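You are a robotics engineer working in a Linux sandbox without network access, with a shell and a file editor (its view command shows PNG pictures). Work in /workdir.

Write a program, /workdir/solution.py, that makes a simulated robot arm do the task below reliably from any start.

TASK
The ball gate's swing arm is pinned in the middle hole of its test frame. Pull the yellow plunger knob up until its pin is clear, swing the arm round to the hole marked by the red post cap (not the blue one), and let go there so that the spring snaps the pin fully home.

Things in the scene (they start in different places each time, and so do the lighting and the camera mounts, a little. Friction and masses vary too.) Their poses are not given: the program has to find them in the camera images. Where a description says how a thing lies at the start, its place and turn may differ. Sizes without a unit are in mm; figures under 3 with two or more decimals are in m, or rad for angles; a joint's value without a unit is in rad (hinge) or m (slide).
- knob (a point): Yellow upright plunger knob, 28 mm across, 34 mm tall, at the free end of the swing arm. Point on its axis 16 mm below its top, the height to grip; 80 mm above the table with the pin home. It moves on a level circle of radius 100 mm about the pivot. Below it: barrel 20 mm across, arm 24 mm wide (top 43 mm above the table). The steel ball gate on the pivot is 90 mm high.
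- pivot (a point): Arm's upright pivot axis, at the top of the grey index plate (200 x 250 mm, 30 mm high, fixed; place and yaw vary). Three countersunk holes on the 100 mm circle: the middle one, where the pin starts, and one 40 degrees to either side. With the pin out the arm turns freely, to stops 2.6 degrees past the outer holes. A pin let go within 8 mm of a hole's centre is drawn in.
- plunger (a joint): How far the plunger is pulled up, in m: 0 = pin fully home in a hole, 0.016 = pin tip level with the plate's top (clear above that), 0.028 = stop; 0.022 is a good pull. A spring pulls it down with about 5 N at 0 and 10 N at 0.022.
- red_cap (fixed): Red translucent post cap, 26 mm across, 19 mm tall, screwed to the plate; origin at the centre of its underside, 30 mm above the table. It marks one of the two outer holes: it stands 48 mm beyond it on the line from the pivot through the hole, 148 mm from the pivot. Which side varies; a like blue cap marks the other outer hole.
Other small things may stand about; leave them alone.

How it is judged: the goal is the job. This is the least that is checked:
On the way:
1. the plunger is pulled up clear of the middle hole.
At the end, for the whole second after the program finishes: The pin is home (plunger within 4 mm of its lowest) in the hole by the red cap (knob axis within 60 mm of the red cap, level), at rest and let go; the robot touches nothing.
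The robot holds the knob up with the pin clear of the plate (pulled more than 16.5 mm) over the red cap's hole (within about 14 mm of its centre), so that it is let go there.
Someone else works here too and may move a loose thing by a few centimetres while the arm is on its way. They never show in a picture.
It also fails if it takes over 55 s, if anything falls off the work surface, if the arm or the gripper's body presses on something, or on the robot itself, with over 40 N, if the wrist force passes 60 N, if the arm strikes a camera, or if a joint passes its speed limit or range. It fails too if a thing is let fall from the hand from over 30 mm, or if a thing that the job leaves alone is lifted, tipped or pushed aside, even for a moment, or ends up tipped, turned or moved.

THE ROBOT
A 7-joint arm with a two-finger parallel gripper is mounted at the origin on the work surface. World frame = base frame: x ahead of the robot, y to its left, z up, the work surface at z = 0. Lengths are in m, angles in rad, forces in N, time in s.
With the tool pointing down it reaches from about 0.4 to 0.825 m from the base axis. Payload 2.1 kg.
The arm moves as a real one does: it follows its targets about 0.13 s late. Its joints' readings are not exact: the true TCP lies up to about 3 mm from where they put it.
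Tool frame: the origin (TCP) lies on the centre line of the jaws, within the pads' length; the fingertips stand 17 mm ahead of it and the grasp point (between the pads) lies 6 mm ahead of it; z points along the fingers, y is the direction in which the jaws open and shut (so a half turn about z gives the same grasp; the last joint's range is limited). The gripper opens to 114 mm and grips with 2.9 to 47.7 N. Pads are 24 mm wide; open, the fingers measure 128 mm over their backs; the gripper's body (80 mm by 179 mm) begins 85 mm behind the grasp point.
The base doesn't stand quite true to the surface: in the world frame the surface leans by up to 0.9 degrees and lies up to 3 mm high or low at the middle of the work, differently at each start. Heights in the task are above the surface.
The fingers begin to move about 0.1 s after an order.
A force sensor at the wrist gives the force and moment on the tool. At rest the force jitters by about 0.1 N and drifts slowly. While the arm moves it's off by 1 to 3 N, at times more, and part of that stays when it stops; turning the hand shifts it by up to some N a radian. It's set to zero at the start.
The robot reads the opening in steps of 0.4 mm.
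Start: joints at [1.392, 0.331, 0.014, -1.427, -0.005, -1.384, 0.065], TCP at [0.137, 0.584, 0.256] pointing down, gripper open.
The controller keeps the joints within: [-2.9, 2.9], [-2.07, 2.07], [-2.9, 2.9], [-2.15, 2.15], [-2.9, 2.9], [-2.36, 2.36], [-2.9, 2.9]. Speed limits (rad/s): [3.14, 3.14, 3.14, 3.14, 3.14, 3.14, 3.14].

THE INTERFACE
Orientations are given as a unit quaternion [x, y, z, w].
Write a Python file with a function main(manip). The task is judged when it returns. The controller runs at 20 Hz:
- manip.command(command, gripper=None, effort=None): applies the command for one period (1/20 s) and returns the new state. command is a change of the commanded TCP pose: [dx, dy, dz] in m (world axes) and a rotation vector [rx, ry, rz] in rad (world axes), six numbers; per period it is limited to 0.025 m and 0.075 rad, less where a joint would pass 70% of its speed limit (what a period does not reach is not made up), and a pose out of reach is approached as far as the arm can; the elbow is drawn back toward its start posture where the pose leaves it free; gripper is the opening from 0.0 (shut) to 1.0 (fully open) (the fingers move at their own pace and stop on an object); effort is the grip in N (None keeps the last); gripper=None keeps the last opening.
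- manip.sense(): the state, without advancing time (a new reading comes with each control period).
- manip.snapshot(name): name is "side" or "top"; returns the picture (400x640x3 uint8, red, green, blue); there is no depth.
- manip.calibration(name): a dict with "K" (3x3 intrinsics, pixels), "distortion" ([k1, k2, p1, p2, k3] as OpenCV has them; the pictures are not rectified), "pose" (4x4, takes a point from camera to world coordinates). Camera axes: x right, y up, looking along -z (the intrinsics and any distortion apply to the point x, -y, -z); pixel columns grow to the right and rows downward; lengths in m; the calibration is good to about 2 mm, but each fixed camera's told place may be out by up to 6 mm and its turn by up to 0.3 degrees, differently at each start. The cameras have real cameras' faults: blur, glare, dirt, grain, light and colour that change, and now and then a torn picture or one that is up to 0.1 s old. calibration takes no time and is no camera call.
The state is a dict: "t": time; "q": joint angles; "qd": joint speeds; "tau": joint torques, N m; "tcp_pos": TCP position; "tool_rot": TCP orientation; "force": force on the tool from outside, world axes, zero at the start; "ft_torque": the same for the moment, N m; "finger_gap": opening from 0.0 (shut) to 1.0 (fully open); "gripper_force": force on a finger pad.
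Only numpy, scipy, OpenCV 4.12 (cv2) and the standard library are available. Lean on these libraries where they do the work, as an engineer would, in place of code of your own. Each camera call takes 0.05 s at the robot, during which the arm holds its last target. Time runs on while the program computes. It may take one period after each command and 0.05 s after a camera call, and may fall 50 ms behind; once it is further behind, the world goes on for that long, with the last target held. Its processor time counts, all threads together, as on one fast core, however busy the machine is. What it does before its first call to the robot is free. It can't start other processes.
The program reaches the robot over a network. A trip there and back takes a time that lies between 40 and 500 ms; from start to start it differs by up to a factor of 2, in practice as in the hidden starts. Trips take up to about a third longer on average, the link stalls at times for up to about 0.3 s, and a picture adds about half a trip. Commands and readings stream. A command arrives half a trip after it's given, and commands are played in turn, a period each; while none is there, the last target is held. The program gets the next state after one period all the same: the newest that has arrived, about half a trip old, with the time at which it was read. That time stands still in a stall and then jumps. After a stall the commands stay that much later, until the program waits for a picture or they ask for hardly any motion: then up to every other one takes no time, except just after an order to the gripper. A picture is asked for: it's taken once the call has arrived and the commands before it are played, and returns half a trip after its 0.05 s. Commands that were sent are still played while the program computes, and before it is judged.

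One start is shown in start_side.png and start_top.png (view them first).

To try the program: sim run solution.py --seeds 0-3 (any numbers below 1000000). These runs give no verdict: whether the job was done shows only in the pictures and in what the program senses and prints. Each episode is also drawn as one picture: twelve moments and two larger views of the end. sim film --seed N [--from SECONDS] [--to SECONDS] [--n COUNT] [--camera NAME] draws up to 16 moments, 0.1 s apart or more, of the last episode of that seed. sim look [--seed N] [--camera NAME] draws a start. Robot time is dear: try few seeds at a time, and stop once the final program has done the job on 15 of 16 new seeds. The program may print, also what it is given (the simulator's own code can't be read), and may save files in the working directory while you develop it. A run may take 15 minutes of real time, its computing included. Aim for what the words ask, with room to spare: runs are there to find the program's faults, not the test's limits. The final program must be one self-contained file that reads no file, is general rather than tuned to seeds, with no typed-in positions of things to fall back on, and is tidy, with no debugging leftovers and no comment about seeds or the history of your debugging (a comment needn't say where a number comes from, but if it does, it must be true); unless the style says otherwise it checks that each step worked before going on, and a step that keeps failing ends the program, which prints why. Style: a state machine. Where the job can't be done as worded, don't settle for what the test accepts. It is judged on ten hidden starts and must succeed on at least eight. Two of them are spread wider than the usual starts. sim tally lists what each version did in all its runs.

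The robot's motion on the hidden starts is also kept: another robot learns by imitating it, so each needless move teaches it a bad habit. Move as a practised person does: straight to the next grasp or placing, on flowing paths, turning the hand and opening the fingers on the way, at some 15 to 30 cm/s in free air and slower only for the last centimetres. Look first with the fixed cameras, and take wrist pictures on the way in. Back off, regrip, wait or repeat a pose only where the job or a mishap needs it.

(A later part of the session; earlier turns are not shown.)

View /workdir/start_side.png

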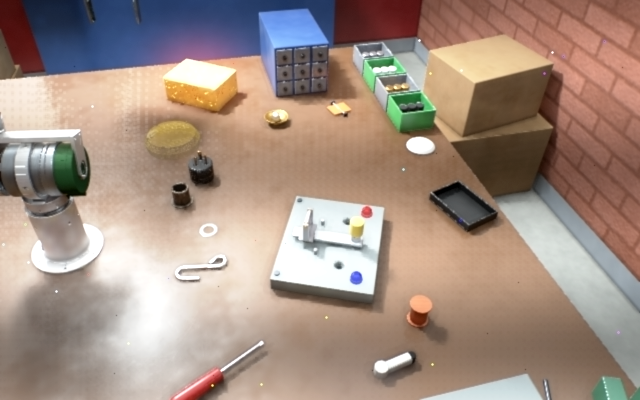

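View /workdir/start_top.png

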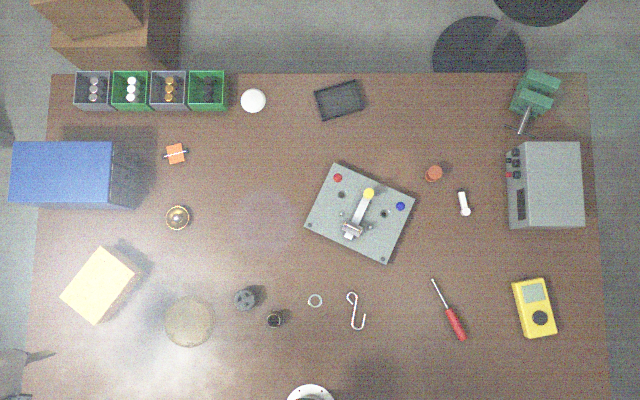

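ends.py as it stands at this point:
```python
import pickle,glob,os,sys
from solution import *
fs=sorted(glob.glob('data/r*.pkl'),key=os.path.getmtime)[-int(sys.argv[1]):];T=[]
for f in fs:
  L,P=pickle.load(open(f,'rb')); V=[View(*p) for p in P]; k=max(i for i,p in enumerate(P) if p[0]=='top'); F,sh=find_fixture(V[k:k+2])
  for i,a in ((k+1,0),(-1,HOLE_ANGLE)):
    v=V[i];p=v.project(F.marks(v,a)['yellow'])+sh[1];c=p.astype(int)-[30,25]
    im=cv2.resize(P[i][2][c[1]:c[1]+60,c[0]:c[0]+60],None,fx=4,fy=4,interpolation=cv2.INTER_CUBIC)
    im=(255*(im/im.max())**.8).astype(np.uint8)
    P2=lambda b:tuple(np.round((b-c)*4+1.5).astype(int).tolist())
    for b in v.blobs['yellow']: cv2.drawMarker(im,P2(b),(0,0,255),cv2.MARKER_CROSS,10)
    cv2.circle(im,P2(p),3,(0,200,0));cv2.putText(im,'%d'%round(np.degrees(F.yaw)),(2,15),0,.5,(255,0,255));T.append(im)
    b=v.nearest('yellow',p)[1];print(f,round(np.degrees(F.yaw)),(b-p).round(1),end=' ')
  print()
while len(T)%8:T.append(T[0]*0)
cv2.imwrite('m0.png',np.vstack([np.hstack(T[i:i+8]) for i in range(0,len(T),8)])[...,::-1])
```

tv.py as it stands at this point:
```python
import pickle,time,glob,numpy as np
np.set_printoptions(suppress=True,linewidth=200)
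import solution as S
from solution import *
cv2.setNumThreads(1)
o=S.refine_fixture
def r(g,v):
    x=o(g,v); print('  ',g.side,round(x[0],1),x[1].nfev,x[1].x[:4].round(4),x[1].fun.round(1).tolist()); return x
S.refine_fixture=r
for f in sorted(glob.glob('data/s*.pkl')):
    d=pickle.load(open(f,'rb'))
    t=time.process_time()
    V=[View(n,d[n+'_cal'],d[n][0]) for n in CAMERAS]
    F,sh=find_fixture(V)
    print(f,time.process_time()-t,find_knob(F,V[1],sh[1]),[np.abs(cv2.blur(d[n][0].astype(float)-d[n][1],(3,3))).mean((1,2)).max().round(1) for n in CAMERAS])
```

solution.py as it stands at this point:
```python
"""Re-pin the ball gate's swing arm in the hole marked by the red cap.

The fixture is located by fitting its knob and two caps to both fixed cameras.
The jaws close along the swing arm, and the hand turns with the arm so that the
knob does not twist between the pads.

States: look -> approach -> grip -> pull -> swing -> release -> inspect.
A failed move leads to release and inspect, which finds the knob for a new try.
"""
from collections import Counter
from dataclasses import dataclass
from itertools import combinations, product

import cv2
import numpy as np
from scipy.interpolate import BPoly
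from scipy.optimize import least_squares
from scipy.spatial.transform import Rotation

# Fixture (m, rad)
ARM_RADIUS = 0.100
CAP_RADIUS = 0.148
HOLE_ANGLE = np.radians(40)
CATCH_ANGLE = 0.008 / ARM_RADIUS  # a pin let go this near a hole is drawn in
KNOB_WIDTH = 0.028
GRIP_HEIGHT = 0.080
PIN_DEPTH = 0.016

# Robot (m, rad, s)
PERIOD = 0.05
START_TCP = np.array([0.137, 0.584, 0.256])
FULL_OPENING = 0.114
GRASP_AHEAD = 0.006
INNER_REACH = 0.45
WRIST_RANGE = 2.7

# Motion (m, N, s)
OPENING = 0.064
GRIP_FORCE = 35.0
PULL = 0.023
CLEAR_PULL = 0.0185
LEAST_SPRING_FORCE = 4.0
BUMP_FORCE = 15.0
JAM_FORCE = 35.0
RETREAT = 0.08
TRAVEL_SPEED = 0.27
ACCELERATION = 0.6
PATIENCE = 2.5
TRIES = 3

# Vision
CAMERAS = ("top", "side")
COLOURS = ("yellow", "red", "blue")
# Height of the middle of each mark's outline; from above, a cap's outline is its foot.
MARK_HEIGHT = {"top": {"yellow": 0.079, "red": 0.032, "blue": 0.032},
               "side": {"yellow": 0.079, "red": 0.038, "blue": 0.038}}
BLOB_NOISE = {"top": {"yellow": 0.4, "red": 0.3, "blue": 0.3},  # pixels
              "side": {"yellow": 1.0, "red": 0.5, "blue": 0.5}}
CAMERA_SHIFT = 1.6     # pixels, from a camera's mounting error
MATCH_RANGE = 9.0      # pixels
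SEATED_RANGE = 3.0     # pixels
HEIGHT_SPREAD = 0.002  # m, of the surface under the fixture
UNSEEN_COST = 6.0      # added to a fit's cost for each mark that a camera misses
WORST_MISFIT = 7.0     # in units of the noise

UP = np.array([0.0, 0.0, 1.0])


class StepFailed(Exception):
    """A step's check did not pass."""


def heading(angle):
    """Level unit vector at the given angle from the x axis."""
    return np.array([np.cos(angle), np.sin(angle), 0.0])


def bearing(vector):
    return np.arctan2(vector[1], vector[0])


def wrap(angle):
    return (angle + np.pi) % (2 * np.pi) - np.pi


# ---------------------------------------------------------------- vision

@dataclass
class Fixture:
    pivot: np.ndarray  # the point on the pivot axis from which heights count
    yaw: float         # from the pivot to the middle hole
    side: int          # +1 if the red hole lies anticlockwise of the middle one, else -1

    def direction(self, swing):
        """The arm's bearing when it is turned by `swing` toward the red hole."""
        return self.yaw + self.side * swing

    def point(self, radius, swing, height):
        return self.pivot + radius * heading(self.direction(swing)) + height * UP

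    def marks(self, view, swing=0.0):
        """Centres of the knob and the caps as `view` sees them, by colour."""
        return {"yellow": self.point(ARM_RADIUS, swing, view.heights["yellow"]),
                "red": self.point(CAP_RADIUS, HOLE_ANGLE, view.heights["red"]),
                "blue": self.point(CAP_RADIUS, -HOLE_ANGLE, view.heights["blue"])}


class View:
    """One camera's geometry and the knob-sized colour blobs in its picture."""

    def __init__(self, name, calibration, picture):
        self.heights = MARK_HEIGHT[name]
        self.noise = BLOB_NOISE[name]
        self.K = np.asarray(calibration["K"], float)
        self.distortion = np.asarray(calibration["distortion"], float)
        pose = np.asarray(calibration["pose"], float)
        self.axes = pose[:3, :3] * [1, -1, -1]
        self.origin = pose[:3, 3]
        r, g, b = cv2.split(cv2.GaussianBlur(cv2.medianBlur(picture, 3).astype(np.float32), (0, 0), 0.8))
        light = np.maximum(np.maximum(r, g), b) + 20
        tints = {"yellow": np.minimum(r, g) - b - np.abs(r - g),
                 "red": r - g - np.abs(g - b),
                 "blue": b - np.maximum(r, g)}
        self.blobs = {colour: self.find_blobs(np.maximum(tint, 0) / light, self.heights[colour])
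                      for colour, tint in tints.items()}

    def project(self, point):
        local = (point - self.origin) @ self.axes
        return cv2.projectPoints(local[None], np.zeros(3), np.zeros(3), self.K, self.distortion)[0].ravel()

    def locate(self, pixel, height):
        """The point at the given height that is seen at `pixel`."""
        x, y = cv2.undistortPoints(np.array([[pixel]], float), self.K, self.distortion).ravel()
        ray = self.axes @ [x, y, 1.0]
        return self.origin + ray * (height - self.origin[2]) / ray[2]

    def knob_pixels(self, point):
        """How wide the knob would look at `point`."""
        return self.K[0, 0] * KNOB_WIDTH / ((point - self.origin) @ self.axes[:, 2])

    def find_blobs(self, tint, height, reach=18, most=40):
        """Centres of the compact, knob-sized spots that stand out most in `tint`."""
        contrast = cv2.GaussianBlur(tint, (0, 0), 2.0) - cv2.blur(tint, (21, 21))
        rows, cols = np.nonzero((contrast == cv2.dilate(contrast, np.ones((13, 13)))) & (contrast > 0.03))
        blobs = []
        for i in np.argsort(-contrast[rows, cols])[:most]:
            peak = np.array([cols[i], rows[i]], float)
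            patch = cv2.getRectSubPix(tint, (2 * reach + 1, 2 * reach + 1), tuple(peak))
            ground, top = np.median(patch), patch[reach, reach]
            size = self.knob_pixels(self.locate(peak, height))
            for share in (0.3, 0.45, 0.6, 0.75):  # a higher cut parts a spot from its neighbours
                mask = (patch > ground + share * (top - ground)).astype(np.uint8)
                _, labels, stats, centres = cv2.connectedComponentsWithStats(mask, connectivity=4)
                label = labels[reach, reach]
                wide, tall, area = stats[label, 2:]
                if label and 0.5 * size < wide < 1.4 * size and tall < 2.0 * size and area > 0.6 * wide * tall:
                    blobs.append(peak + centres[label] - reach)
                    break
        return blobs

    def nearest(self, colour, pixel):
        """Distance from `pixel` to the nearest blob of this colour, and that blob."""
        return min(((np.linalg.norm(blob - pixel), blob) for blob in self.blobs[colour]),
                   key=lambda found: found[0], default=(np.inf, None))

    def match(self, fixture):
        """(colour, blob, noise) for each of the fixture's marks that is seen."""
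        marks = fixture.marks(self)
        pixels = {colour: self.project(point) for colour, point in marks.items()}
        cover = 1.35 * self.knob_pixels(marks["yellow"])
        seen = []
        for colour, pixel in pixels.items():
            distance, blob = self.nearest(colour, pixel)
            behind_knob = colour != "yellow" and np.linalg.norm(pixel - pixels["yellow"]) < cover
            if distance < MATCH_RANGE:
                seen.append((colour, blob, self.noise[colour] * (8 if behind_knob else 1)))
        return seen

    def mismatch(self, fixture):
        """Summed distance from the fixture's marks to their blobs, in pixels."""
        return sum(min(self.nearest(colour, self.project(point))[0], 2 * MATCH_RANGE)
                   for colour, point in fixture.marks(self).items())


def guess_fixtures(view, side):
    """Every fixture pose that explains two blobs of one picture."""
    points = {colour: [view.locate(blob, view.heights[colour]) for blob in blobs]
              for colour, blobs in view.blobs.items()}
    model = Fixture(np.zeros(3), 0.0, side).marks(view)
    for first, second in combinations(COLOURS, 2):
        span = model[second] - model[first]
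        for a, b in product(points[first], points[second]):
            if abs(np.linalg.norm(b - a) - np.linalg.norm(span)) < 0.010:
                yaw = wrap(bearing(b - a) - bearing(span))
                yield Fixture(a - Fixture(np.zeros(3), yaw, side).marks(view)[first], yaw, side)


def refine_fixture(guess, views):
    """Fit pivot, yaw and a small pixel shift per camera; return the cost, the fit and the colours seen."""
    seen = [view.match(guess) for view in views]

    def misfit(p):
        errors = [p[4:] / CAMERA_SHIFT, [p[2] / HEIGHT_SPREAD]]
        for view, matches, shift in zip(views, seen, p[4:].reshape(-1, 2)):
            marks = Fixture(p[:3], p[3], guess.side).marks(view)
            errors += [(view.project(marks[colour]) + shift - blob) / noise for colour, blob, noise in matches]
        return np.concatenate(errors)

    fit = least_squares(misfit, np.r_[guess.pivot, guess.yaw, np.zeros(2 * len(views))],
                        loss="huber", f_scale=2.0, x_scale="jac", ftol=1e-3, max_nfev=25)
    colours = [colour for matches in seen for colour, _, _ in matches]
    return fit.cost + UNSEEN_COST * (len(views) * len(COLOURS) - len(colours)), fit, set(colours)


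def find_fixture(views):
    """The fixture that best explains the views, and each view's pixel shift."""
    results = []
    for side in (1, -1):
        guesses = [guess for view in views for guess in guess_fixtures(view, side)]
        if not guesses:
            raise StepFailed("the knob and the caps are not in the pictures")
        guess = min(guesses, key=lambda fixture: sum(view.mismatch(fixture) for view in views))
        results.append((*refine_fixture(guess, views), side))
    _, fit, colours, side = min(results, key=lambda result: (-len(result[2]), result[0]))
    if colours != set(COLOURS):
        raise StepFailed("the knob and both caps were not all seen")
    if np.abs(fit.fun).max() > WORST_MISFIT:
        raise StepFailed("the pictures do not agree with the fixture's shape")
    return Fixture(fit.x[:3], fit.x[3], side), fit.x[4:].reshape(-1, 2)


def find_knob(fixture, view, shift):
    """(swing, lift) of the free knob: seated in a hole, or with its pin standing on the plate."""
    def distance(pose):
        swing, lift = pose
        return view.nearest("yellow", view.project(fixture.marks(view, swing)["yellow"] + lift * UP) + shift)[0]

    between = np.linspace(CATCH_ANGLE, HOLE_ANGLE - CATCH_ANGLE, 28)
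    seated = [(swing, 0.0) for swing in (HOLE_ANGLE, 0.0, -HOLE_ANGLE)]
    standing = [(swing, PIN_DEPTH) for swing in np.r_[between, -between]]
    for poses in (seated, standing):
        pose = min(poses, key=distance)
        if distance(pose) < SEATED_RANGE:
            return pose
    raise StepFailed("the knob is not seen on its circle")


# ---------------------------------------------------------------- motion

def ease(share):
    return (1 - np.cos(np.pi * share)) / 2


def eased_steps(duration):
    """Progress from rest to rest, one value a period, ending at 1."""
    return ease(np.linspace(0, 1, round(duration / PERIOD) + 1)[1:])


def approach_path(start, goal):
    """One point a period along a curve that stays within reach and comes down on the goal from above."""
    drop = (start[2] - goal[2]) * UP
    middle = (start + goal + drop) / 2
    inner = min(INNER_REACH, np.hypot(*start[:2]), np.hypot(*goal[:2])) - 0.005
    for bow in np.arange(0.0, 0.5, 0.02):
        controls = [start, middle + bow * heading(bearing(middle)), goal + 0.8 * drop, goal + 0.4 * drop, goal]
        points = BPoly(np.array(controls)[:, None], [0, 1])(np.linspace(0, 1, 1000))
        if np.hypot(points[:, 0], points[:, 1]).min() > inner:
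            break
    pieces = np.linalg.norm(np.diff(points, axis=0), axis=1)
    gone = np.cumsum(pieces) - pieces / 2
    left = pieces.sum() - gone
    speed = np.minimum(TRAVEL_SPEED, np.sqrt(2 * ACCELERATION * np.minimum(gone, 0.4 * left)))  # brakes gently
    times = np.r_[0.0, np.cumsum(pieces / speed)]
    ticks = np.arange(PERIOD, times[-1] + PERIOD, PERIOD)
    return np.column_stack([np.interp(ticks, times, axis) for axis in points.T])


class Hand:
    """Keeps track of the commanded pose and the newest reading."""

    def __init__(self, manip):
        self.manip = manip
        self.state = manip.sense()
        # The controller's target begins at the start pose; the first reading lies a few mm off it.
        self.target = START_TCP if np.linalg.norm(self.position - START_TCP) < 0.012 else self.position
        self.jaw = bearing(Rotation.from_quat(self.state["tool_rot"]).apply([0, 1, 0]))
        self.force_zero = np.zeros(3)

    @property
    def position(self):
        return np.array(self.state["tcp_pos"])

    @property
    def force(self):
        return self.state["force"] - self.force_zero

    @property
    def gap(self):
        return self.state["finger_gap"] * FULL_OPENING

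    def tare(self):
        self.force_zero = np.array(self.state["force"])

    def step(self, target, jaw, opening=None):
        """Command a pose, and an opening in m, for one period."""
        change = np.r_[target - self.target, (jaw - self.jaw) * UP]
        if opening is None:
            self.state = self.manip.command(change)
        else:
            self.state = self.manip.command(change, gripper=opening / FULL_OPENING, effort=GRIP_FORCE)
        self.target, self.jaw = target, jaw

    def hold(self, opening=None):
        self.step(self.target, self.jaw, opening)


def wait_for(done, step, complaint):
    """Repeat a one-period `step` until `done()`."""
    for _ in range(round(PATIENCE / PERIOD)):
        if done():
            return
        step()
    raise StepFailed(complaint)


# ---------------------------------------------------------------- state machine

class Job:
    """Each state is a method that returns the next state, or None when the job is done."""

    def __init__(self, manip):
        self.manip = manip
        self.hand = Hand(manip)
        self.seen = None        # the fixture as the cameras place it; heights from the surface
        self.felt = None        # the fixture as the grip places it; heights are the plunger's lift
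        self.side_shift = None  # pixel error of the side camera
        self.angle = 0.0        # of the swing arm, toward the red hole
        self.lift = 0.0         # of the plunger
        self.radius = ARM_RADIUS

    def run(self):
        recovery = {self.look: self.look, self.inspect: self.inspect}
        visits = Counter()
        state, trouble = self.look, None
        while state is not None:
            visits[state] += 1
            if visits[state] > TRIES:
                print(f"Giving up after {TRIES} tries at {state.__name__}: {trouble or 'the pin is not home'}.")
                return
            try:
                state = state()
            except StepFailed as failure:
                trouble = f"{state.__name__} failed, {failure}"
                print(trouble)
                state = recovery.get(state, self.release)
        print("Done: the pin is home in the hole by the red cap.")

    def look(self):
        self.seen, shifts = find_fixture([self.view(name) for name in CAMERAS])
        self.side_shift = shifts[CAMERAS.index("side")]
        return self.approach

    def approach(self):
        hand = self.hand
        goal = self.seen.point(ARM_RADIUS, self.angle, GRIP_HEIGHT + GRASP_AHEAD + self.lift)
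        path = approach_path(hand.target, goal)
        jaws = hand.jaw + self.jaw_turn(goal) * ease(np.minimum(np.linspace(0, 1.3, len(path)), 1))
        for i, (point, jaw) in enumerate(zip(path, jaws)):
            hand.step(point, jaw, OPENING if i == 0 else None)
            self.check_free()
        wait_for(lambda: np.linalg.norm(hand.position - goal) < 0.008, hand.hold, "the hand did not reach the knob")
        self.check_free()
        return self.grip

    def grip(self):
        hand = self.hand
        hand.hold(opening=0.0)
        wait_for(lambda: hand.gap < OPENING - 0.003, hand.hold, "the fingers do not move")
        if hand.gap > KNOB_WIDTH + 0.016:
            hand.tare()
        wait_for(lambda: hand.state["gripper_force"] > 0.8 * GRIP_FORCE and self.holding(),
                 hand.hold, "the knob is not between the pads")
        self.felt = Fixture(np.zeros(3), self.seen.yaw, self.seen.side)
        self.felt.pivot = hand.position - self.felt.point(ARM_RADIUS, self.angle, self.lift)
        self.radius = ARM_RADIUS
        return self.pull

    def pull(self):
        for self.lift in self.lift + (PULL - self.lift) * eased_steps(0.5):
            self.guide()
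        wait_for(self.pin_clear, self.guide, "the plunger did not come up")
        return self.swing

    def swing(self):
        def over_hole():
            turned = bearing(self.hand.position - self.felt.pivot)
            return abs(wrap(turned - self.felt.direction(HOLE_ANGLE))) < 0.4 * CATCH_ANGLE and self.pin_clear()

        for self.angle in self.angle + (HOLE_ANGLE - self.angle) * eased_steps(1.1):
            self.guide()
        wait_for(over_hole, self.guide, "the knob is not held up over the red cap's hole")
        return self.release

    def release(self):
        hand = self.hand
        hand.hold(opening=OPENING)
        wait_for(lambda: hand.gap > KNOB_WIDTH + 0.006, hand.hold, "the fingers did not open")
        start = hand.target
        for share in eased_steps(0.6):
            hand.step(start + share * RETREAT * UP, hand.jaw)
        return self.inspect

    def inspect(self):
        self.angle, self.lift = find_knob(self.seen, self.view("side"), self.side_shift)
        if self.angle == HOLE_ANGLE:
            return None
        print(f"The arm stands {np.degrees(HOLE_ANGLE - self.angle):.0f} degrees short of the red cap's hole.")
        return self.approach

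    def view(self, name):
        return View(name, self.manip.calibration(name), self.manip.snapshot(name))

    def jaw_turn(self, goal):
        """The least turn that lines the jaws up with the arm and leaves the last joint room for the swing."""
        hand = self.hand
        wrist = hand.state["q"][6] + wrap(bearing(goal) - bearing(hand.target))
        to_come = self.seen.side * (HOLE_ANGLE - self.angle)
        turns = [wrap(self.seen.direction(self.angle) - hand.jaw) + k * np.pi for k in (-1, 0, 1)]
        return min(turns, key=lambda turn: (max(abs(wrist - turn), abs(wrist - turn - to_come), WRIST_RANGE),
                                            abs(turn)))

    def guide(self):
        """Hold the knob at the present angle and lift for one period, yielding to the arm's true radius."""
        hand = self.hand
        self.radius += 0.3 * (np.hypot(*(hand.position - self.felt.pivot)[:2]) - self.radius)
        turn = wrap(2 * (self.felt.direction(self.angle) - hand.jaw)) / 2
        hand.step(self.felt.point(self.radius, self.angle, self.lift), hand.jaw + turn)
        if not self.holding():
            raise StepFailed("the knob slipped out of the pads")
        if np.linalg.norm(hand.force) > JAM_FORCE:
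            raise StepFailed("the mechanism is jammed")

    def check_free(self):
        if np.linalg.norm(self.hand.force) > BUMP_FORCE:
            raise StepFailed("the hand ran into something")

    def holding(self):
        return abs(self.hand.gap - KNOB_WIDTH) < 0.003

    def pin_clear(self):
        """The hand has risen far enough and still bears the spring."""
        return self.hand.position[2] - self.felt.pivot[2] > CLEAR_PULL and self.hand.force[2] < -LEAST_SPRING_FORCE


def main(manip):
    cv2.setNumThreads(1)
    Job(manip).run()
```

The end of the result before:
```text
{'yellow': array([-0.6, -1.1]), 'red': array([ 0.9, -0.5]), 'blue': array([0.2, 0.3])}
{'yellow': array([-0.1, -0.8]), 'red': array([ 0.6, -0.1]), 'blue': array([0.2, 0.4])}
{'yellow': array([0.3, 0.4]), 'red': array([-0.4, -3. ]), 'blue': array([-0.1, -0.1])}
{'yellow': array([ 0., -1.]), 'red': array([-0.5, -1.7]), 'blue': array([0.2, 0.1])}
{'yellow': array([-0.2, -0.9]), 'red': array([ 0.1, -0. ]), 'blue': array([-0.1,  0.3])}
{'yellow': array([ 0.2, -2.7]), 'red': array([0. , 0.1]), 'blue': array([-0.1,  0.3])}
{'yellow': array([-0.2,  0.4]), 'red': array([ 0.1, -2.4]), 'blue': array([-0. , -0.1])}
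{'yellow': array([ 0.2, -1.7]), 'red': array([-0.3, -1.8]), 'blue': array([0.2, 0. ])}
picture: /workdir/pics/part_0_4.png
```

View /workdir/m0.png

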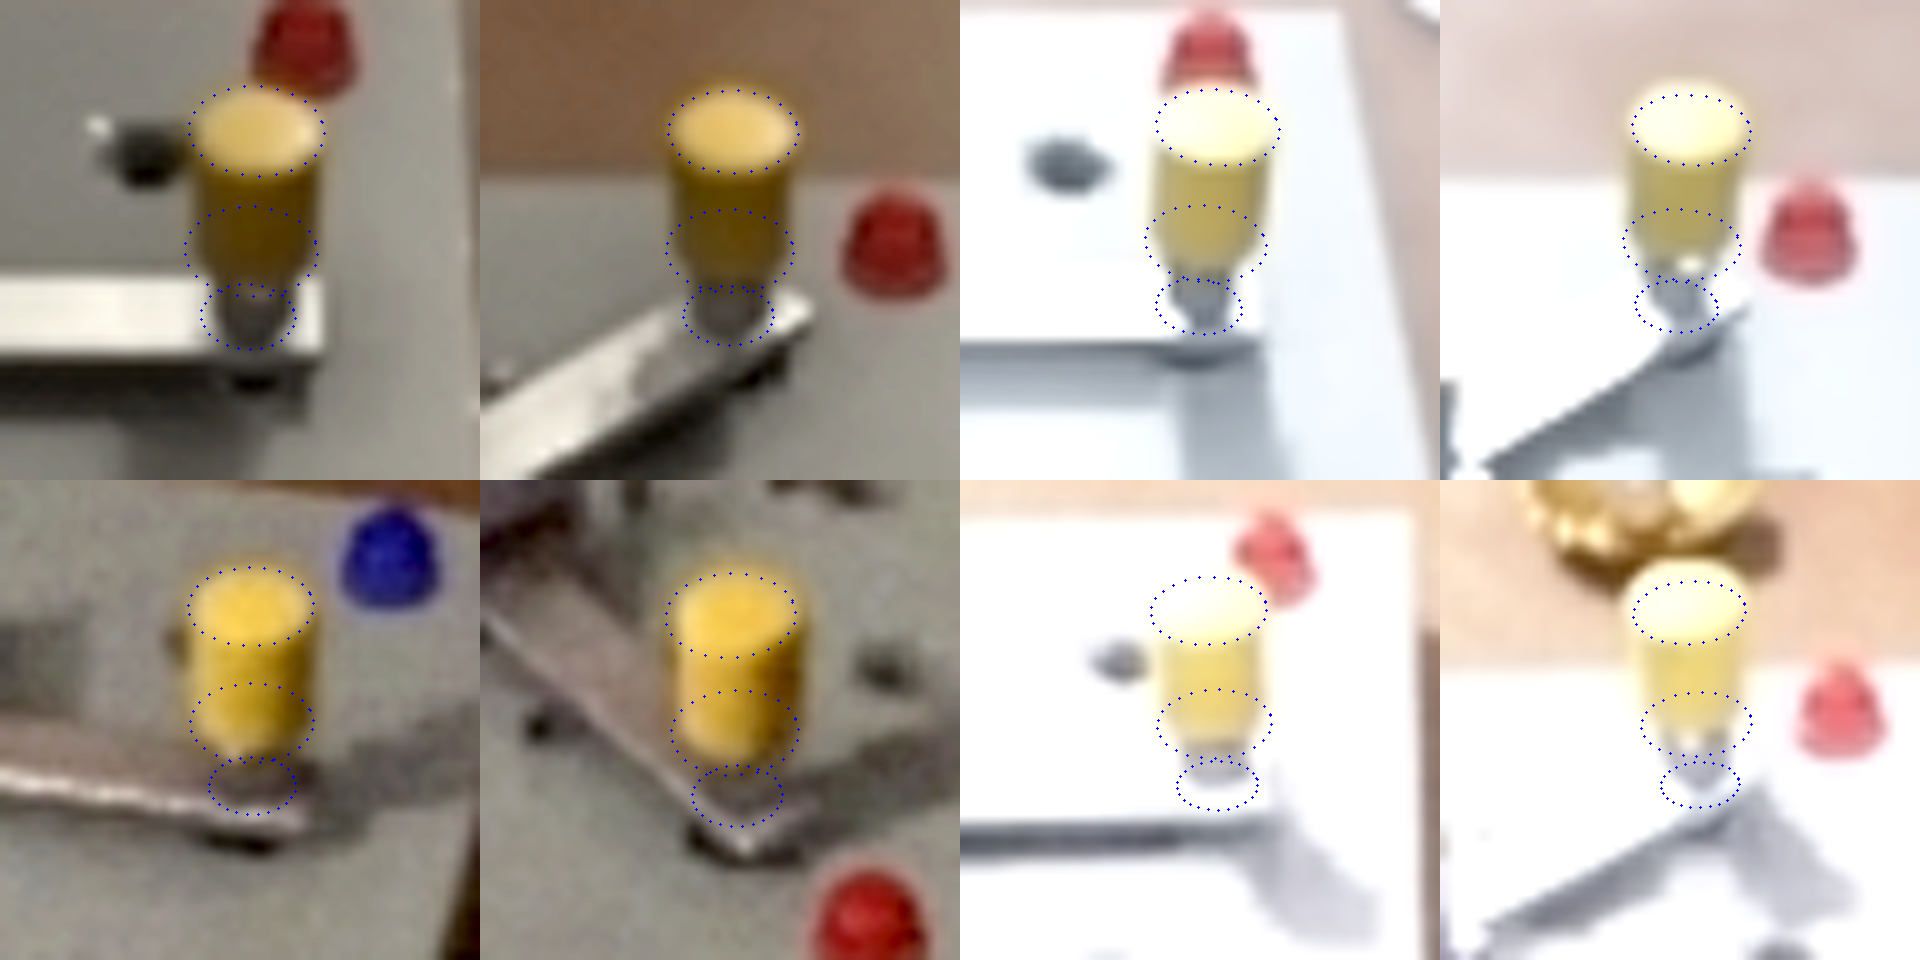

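```bash
cd /workdir; sed -i 's/- b - np.abs(r - g),/- b - 0.5 * np.abs(r - g),/; s/^PULL = 0.023/PULL = 0.024  # the arm sags a little under the spring/; s/SEATED_RANGE = 3.0/SEATED_RANGE = 3.5/' solution.py; python3 ends.py 4; python3 tv.py | cut -c1-170
cat solution.py > f1.py; cat >> f1.py <<'E'
_ff=find_fixture
def find_fixture(v):
    F,s=_ff(v); p=v[1].project(F.point(.1,0,.08)); F.pivot=F.pivot+.006*heading(F.yaw)+.006*heading(F.yaw+np.pi/2); s[1]+=p-v[1].project(F.point(.1,0,.08)); return F,s
_g=Job.guide; once=[1]
def guide(self):
    _g(self)
    if once and self.angle>.3:
        once.pop(); raise StepFailed('injected')
Job.guide=guide
E
cat dbg_tail.py >> f1.py; sim run f1.py --seeds 6-7
```

```text
data/r396236.pkl -14 [-0.4 -0.9] data/r396236.pkl -14 [-0.2 -1.5] 
data/r382538.pkl -14 [0.2 0.6] data/r382538.pkl -14 [ 0.2 -0.9] 
data/r415434.pkl -32 [-0.2 -0.6] data/r415434.pkl -32 [ 0.4 -1.9] 
data/r392092.pkl -14 [-0.1  0.7] data/r392092.pkl -14 [0.1 0.1] 
   1 65.9 12 [ 0.6486 -0.0624  0.0002  2.6121] [-0.4, -0.6, 0.0, 0.7, 0.1, 10.9, -19.5, -1.7, 0.1, 0.3, 1.5, -0.0, -0.2, 0.1, 0.1]
   -1 3.6 8 [ 0.4537  0.05    0.0005 -0.5281] [-0.6, -0.6, -0.4, 0.4, 0.3, -1.0, 0.8, -0.5, -1.1, 1.3, 0.6, -0.1, -0.7, -0.1, -0.3, 0.3, 0.5]
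data/s0.pkl 0.164362911 (0.0, 0.0) [np.float64(0.5), np.float64(8.5)]
   1 9.1 11 [ 0.4229  0.154  -0.0003  0.6419] [-1.1, 0.4, 0.3, 0.8, -0.1, 0.8, 1.0, -0.3, -0.4, -0.1, -0.4, -0.5, 2.5, 1.0, 0.8, -0.8, -2.5]
   -1 23.1 9 [ 0.6032  0.2887 -0.0005 -2.4999] [-1.2, 0.2, 0.4, 0.9, -0.3, 0.1, -0.1, 0.2, 0.0, 6.2, -1.8, 0.4, 1.9, -1.5, -1.2]
data/s1.pkl 0.110176987 (0.0, 0.0) [np.float64(0.5), np.float64(10.6)]
   1 1.9 5 [ 0.5767  0.0389  0.0004 -0.2389] [0.0, 0.3, 0.1, -0.2, 0.2, -0.5, 1.2, 0.6, -0.3, -0.2, -0.6, -0.2, -0.6, 0.1, 0.8, 0.0, 0.3]
   -1 12.6 9 [ 0.7965 -0.0146  0.0005  2.903 ] [-0.0, 0.3, 0.3, -0.2, 0.2, 0.4, 0.1, -0.4, -0.2, 0.1, 0.7, -0.1, -0.0]
data/s2.pkl 0.1337145930000001 (0.0, 0.0) [np.float64(5.6), np.float64(5.8)]
   1 0.8 3 [ 0.4339 -0.0486  0.0001 -0.2374] [-0.3, 0.1, 0.1, 0.1, 0.1, -0.0, 0.3, 0.2, -0.0, -0.1, -0.2, 0.4, 0.9, -0.2, 0.2, -0.2, -0.5]
   -1 12.2 3 [ 0.6544 -0.1019 -0.      2.9036] [-0.3, 0.1, 0.2, 0.2, -0.0, 0.2, 0.0, -0.1, -0.1, -0.2, 0.2, -0.0, -0.1]
data/s3.pkl 0.06665119400000008 (0.0, 0.0) [np.float64(2.9), np.float64(1.4)]
   1 12.2 9 [ 0.7109 -0.0494 -0.0003  2.5796] [-0.4, 0.1, 0.1, 0.4, -0.2, 0.1, -0.0, -0.0, -0.0, -0.1, -0.1, 0.1, -0.1]
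   -1 1.3 6 [ 0.5196  0.0719 -0.0004 -0.5614] [-0.3, 0.1, -0.0, 0.6, -0.2, -0.1, 0.9, 0.1, -0.4, 0.0, -0.3, 0.2, 0.6, -0.3, 0.1, 0.2, -0.6]
data/s4.pkl 0.10085946199999984 (0.0, 0.0) [np.float64(4.1), np.float64(3.5)]
   1 2.6 3 [ 0.4147  0.1698  0.0003 -0.2471] [-0.0, -0.2, -0.4, -0.0, 0.2, -1.1, 1.2, 0.9, -0.3, -0.1, -0.6, 0.1, -0.7, -0.0, 0.6, 0.1, 0.3]
   -1 12.5 3 [0.634  0.1149 0.0004 2.8941] [0.0, -0.3, -0.2, -0.0, 0.2, 0.5, 0.1, -0.5, -0.1, -0.0, 0.6, 0.1, -0.1]
data/s5.pkl 0.0655537049999999 (0.0, 0.0) [np.float64(0.2), np.float64(3.6)]
   1 5.0 5 [0.5548 0.0177 0.001  0.4157] [0.5, 0.3, 0.0, -0.8, 0.5, 1.0, 0.9, -0.1, -0.8, -0.8, 0.1, -0.6, 2.1, 0.2, 0.3, 0.1, -1.1]
   -1 23.0 7 [ 0.7611  0.1086  0.0008 -2.7252] [0.4, 0.0, 0.1, -0.7, 0.4, 0.4, -0.4, -0.4, 0.3, 7.5, -2.1, -0.5, 1.3, -0.5, -0.0]
data/s6.pkl 0.09305432099999988 (0.0, 0.0) [np.float64(8.2), np.float64(16.9)]
   1 13.3 9 [0.7353 0.1326 0.0009 2.9852] [0.3, -0.4, -0.4, -0.4, 0.4, -0.7, -0.1, 0.7, 0.2, 0.1, 0.0, 0.2, 0.9]
   -1 2.1 9 [ 0.5109  0.1672  0.0008 -0.1554] [0.3, -0.5, -0.4, -0.4, 0.4, -0.9, -0.5, -0.4, -0.0, 1.0, 0.5, 0.3, -0.3, -0.0, 0.2, 0.2, 0.9]
data/s7.pkl 0.08800641799999998 (0.0, 0.0) [np.float64(1.7), np.float64(4.9)]
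seed 6: ran (15.97 s, 0.12 s of it while the program computed)
  peaks (forces smoothed over 0.04 s; joint_speed as a share of its limit): {'wrist_N': 12.84, 'joint_speed': 0.29}
  printed:
    [0.558 0.026 0.001] 24 1
    grip t5.5 [-5.1 -0.4 -2.3] [-7.7  0.9  5.8]
    swing failed, injected
    The arm stands 21 degrees short of the red cap's hole.
    grip t10.6 [-6.8 -0.1 -0.8] [-7.9  6.7 11.9]
    swing t12.9 r98.6 lift23.8 q7 -2.38 [  0.5   3.2 -10.5]
    Done: the pin is home in the hole by the red cap.
    knob px [-0.8 -2.1]
seed 7: ran (16.91 s, 0.12 s of it while the program computed)
  peaks (forces smoothed over 0.04 s; joint_speed as a share of its limit): {'wrist_N': 11.75, 'joint_speed': 0.24}
  printed:
    [0.518 0.172 0.001] -9 -1
    grip t5.5 [-3.3 -0.9 -1.7] [-1.9 -0.3  0.6]
    swing failed, injected
    The arm stands 18 degrees short of the red cap's hole.
    grip t11.0 [-1.2 -0.1 -1.4] [0.6 0.7 0.7]
    swing t13.4 r101.2 lift24.4 q7 -0.54 [  5.3   2.  -10.6]
    Done: the pin is home in the hole by the red cap.
    knob px [0.1 0.1]
seed 6 drawn, picture: /workdir/pics/film_16_6.png
seed 7 drawn, picture: /workdir/pics/film_16_7.png
2 run
```

```bash
cd /workdir; python3 - <<'E'
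s=open('solution.py').read()
def R(a,b):
    global s
    assert s.count(a)==1,a
    s=s.replace(a,b)
R("def approach_path(start, goal):","def approach_path(start, goal, least_time):")
R("    ticks = np","    times *= max(1.0, least_time / times[-1])\n    ticks = np")
R("""        path = approach_path(hand.target, goal)
        jaws = hand.jaw + self.jaw_turn(goal) * ease(np.minimum(np.linspace(0, 1.3, len(path)), 1))
""","""        turn = self.jaw_turn(goal)
        path = approach_path(hand.target, goal, abs(turn) / TURN_SPEED)
        jaws = hand.jaw + turn * ease(np.minimum(np.linspace(0, 1.3, len(path)), 1))  # turned before the descent
""")
R("ACCELERATION = 0.6\n","TURN_SPEED = 0.65  # at most, averaged over the approach\nACCELERATION = 0.6\n")
R("# Motion (m, N, s)","# Motion (m, rad, N, s)")
R("""        for self.lift in self.lift + (PULL - self.lift) * eased_steps(0.5):
""","""        for lift in eased_steps(self.lift, PULL, 0.5):
            self.lift = lift
""")
R("""        for self.angle in self.angle + (HOLE_ANGLE - self.angle) * eased_steps(1.1):
""","""        duration = 1.1 * max(1.0, 1 - self.angle / HOLE_ANGLE)
        for angle in eased_steps(self.angle, HOLE_ANGLE, duration):
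            self.angle = angle
""")
R("""        for share in eased_steps(0.6):
            hand.step(start + share * RETREAT * UP""","""        for rise in eased_steps(0.0, RETREAT, 0.6):
            hand.step(start + rise * UP""")
R('''def eased_steps(duration):
    """Progress from rest to rest, one value a period, ending at 1."""
    return ease(''','''def eased_steps(start, end, duration):
    """One value a period, from rest at `start` to rest at `end`."""
    return start + (end - start) * ease(''')
R("""        if hand.gap > KNOB_WIDTH + 0.016:
""","""        if hand.gap > KNOB_WIDTH + 0.016:  # at rest and not yet touching
""")
R("        turn = wrap(2 * (self.felt.direction(self.angle) - hand.jaw)) / 2\n","        turn = wrap(2 * (self.felt.direction(self.angle) - hand.jaw)) / 2  # a half turn is the same grasp\n")
R("        self.radius = ARM_RADIUS\n\n    def run","        self.radius = None      # of the gripping hand's circle about the pivot\n\n    def run")
R("    _, fit, colours, side = min","    # The mirrored fixture fits the caps as well as the true one; the knob decides between them.\n    _, fit, colours, side = min")
open('solution.py','w').write(s)
E
cat > tp.py <<'E'
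from solution import *
import types,time
w=np.zeros(5);rm=9
for x,y,yaw,side in product((.42,.55,.75),(-.3,0,.35),np.radians(np.arange(-180,180,20)),(1,-1)):
    j=Job.__new__(Job);j.hand=types.SimpleNamespace(state={'q':[0]*6+[.065]},target=START_TCP,jaw=np.radians(-13));j.seen=Fixture(np.zeros(3),yaw,side);j.angle=0
    g=np.array([x,y,.086]);t=j.jaw_turn(g);t0=time.process_time();p=approach_path(START_TCP,g,abs(t)/TURN_SPEED);t0=time.process_time()-t0
    jw=t*ease(np.minimum(np.linspace(0,1.3,len(p)),1));q=.065+bearing(g)-bearing(START_TCP)-t
    w=np.maximum(w,[np.abs(np.diff(jw)).max(),np.linalg.norm(np.diff(p,axis=0),axis=1).max(),max(abs(q),abs(q-side*.7)),np.linalg.norm((p-g)[p[:,2]<.122,:2],axis=1).max(),t0]);rm=min(rm,np.hypot(*p.T[:2]).min())
print(w,rm)
E
python3 tp.py && sim run solution.py --seeds 100-107
```

```text
[0.06558895 0.0135     2.70161338 0.005148   0.01757615] 0.4152889396474448
seed 100: ran (10.56 s)
  peaks (forces smoothed over 0.04 s; joint_speed as a share of its limit): {'wrist_N': 16.95, 'joint_speed': 0.29}
  printed:
    Done: the pin is home in the hole by the red cap.
seed 101: ran (12.06 s)
  peaks (forces smoothed over 0.04 s; joint_speed as a share of its limit): {'wrist_N': 11.44, 'joint_speed': 0.33}
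  printed:
    Done: the pin is home in the hole by the red cap.
seed 102: ran (11.32 s)
  peaks (forces smoothed over 0.04 s; joint_speed as a share of its limit): {'wrist_N': 11.53, 'joint_speed': 0.25}
  printed:
    Done: the pin is home in the hole by the red cap.
seed 103: ran (11.72 s)
  peaks (forces smoothed over 0.04 s; joint_speed as a share of its limit): {'wrist_N': 16.37, 'joint_speed': 0.26}
  printed:
    Done: the pin is home in the hole by the red cap.
seed 104: ran (10.16 s)
  peaks (forces smoothed over 0.04 s; joint_speed as a share of its limit): {'wrist_N': 11.25, 'joint_speed': 0.28}
  printed:
    Done: the pin is home in the hole by the red cap.
seed 105: ran (10.76 s)
  peaks (forces smoothed over 0.04 s; joint_speed as a share of its limit): {'wrist_N': 10.71, 'joint_speed': 0.24}
  printed:
    Done: the pin is home in the hole by the red cap.
seed 106: ran (11.79 s)
  peaks (forces smoothed over 0.04 s; joint_speed as a share of its limit): {'wrist_N': 12.08, 'joint_speed': 0.26}
  printed:
    Done: the pin is home in the hole by the red cap.
seed 107: ran (12.28 s)
  peaks (forces smoothed over 0.04 s; joint_speed as a share of its limit): {'wrist_N': 11.26, 'joint_speed': 0.25}
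  printed:
    Done: the pin is home in the hole by the red cap.
seed 100 drawn, picture: /workdir/pics/film_24_100.png
seed 101 drawn, picture: /workdir/pics/film_24_101.png
seed 102 drawn, picture: /workdir/pics/film_24_102.png
seed 103 drawn, picture: /workdir/pics/film_24_103.png
seed 104 drawn, picture: /workdir/pics/film_24_104.png
seed 105 drawn, picture: /workdir/pics/film_24_105.png
seed 106 drawn, picture: /workdir/pics/film_24_106.png
seed 107 drawn, picture: /workdir/pics/film_24_107.png
8 run
```

```bash
cd /workdir; sim run solution.py --seeds 108-115 | grep -v drawn; python3 - <<'E'
import cv2,glob,numpy as np
T=[cv2.resize(cv2.imread(glob.glob(f'pics/film_*_{s}.png')[0])[790:1050,720:1020],None,fx=1.6,fy=1.6,interpolation=cv2.INTER_CUBIC) for s in range(100,116)]
cv2.imwrite('m0.png',np.vstack([np.hstack(T[i:i+4]) for i in range(0,16,4)]))
import shutil;shutil.copy(glob.glob('pics/film_*_100.png')[0],'m1.png')
E
sim tally
```

View /workdir/m0.png

View /workdir/m1.png

```text
seed 108: ran (10.95 s)
  peaks (forces smoothed over 0.04 s; joint_speed as a share of its limit): {'wrist_N': 10.4, 'joint_speed': 0.24}
  printed:
    Done: the pin is home in the hole by the red cap.
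seed 109: ran (10.56 s)
  peaks (forces smoothed over 0.04 s; joint_speed as a share of its limit): {'wrist_N': 13.48, 'joint_speed': 0.24}
  printed:
    Done: the pin is home in the hole by the red cap.
seed 110: ran (10.46 s)
  peaks (forces smoothed over 0.04 s; joint_speed as a share of its limit): {'wrist_N': 11.62, 'joint_speed': 0.26}
  printed:
    Done: the pin is home in the hole by the red cap.
seed 111: ran (10.52 s)
  peaks (forces smoothed over 0.04 s; joint_speed as a share of its limit): {'wrist_N': 11.76, 'joint_speed': 0.27}
  printed:
    Done: the pin is home in the hole by the red cap.
seed 112: ran (10.92 s)
  peaks (forces smoothed over 0.04 s; joint_speed as a share of its limit): {'wrist_N': 10.92, 'joint_speed': 0.28}
  printed:
    Done: the pin is home in the hole by the red cap.
seed 113: ran (11.74 s)
  peaks (forces smoothed over 0.04 s; joint_speed as a share of its limit): {'wrist_N': 11.35, 'joint_speed': 0.26}
  printed:
    Done: the pin is home in the hole by the red cap.
seed 114: ran (11.34 s)
  peaks (forces smoothed over 0.04 s; joint_speed as a share of its limit): {'wrist_N': 11.63, 'joint_speed': 0.27}
  printed:
    Done: the pin is home in the hole by the red cap.
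seed 115: ran (12.25 s)
  peaks (forces smoothed over 0.04 s; joint_speed as a share of its limit): {'wrist_N': 12.22, 'joint_speed': 0.33}
  printed:
    Done: the pin is home in the hole by the red cap.
8 run
version 1, cap.py: 8 runs, on seeds 0-7; peak wrist force 1 N, highest fall 0 mm, largest shift of a thing to be left alone 0 mm
version 2, exp.py: 2 runs, on seeds 0-1; peak wrist force 14 N, highest fall 0 mm, largest shift of a thing to be left alone 0 mm
version 3, dbg.py: 4 runs, on seeds 2-5; peak wrist force 12 N, highest fall 0 mm, largest shift of a thing to be left alone 0 mm
version 4, f1.py: 2 runs, on seeds 6-7; peak wrist force 13 N, highest fall 0 mm, largest shift of a thing to be left alone 0 mm
version 5, solution.py as it stands: 16 runs, on seeds 100-115; peak wrist force 17 N, highest fall 0 mm, largest shift of a thing to be left alone 0 mm
```

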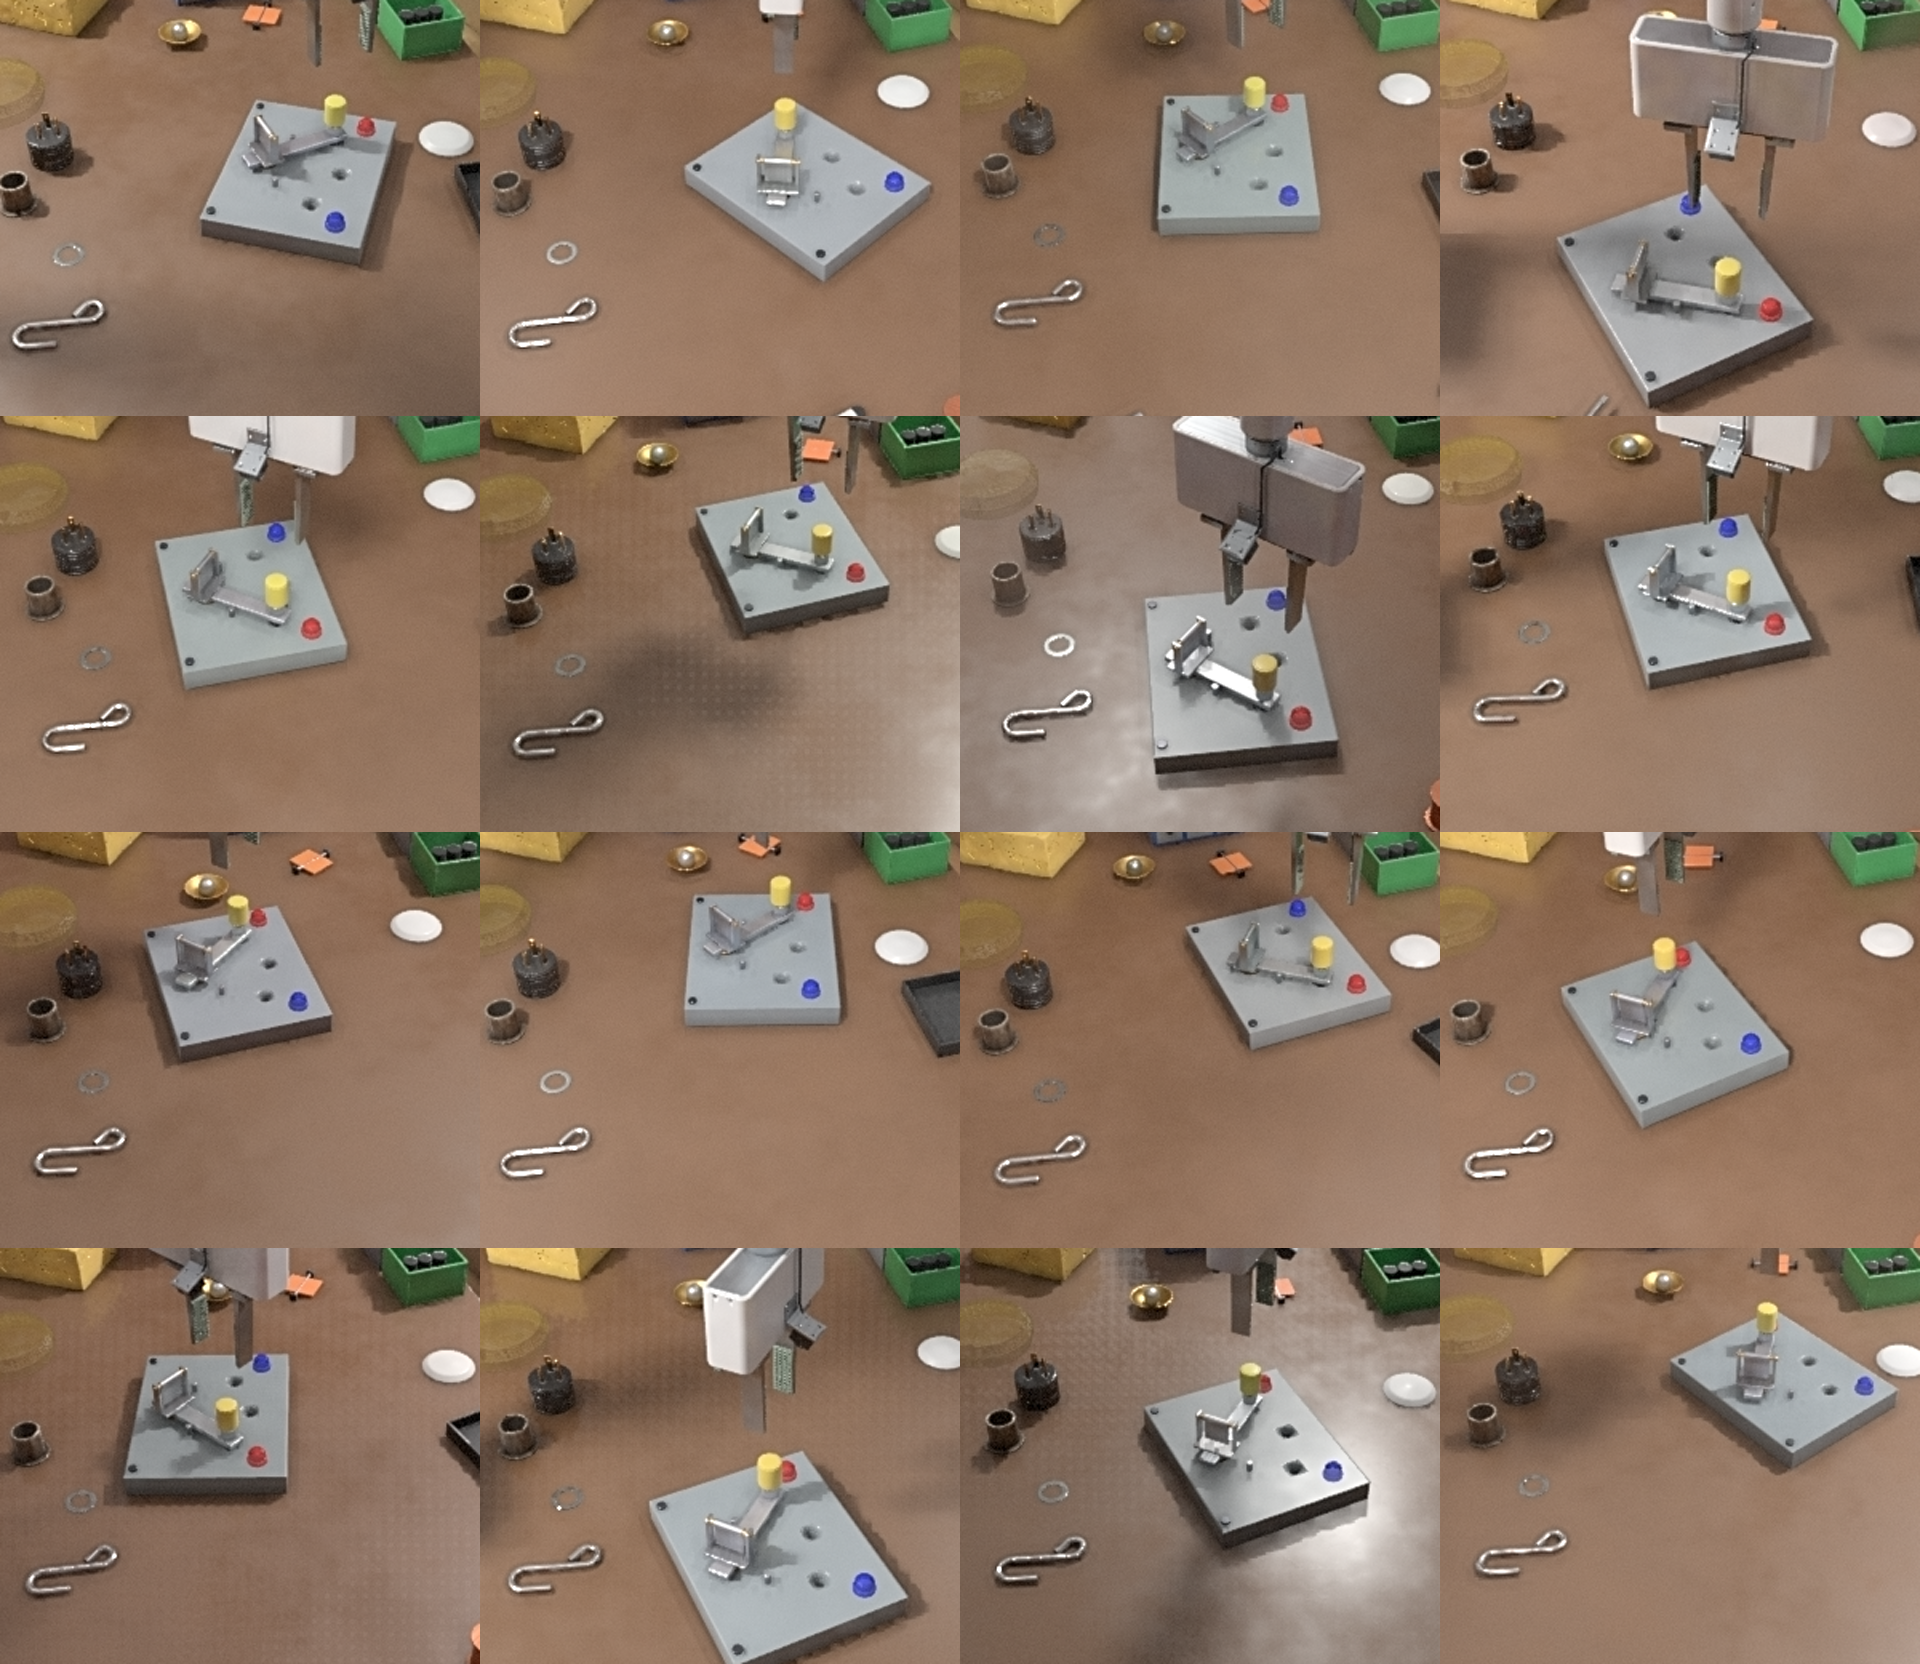

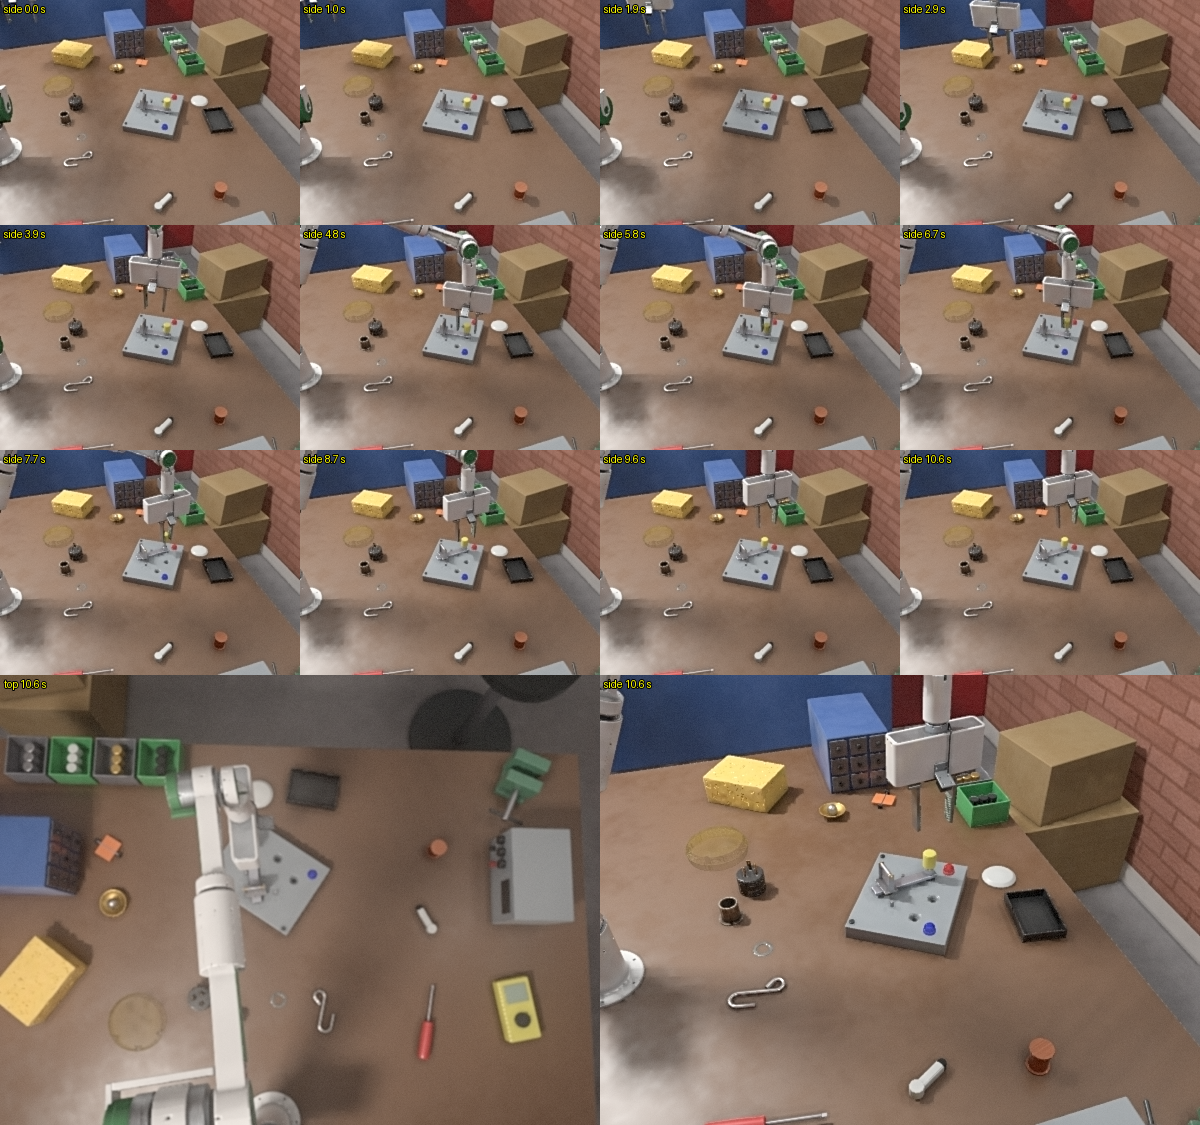

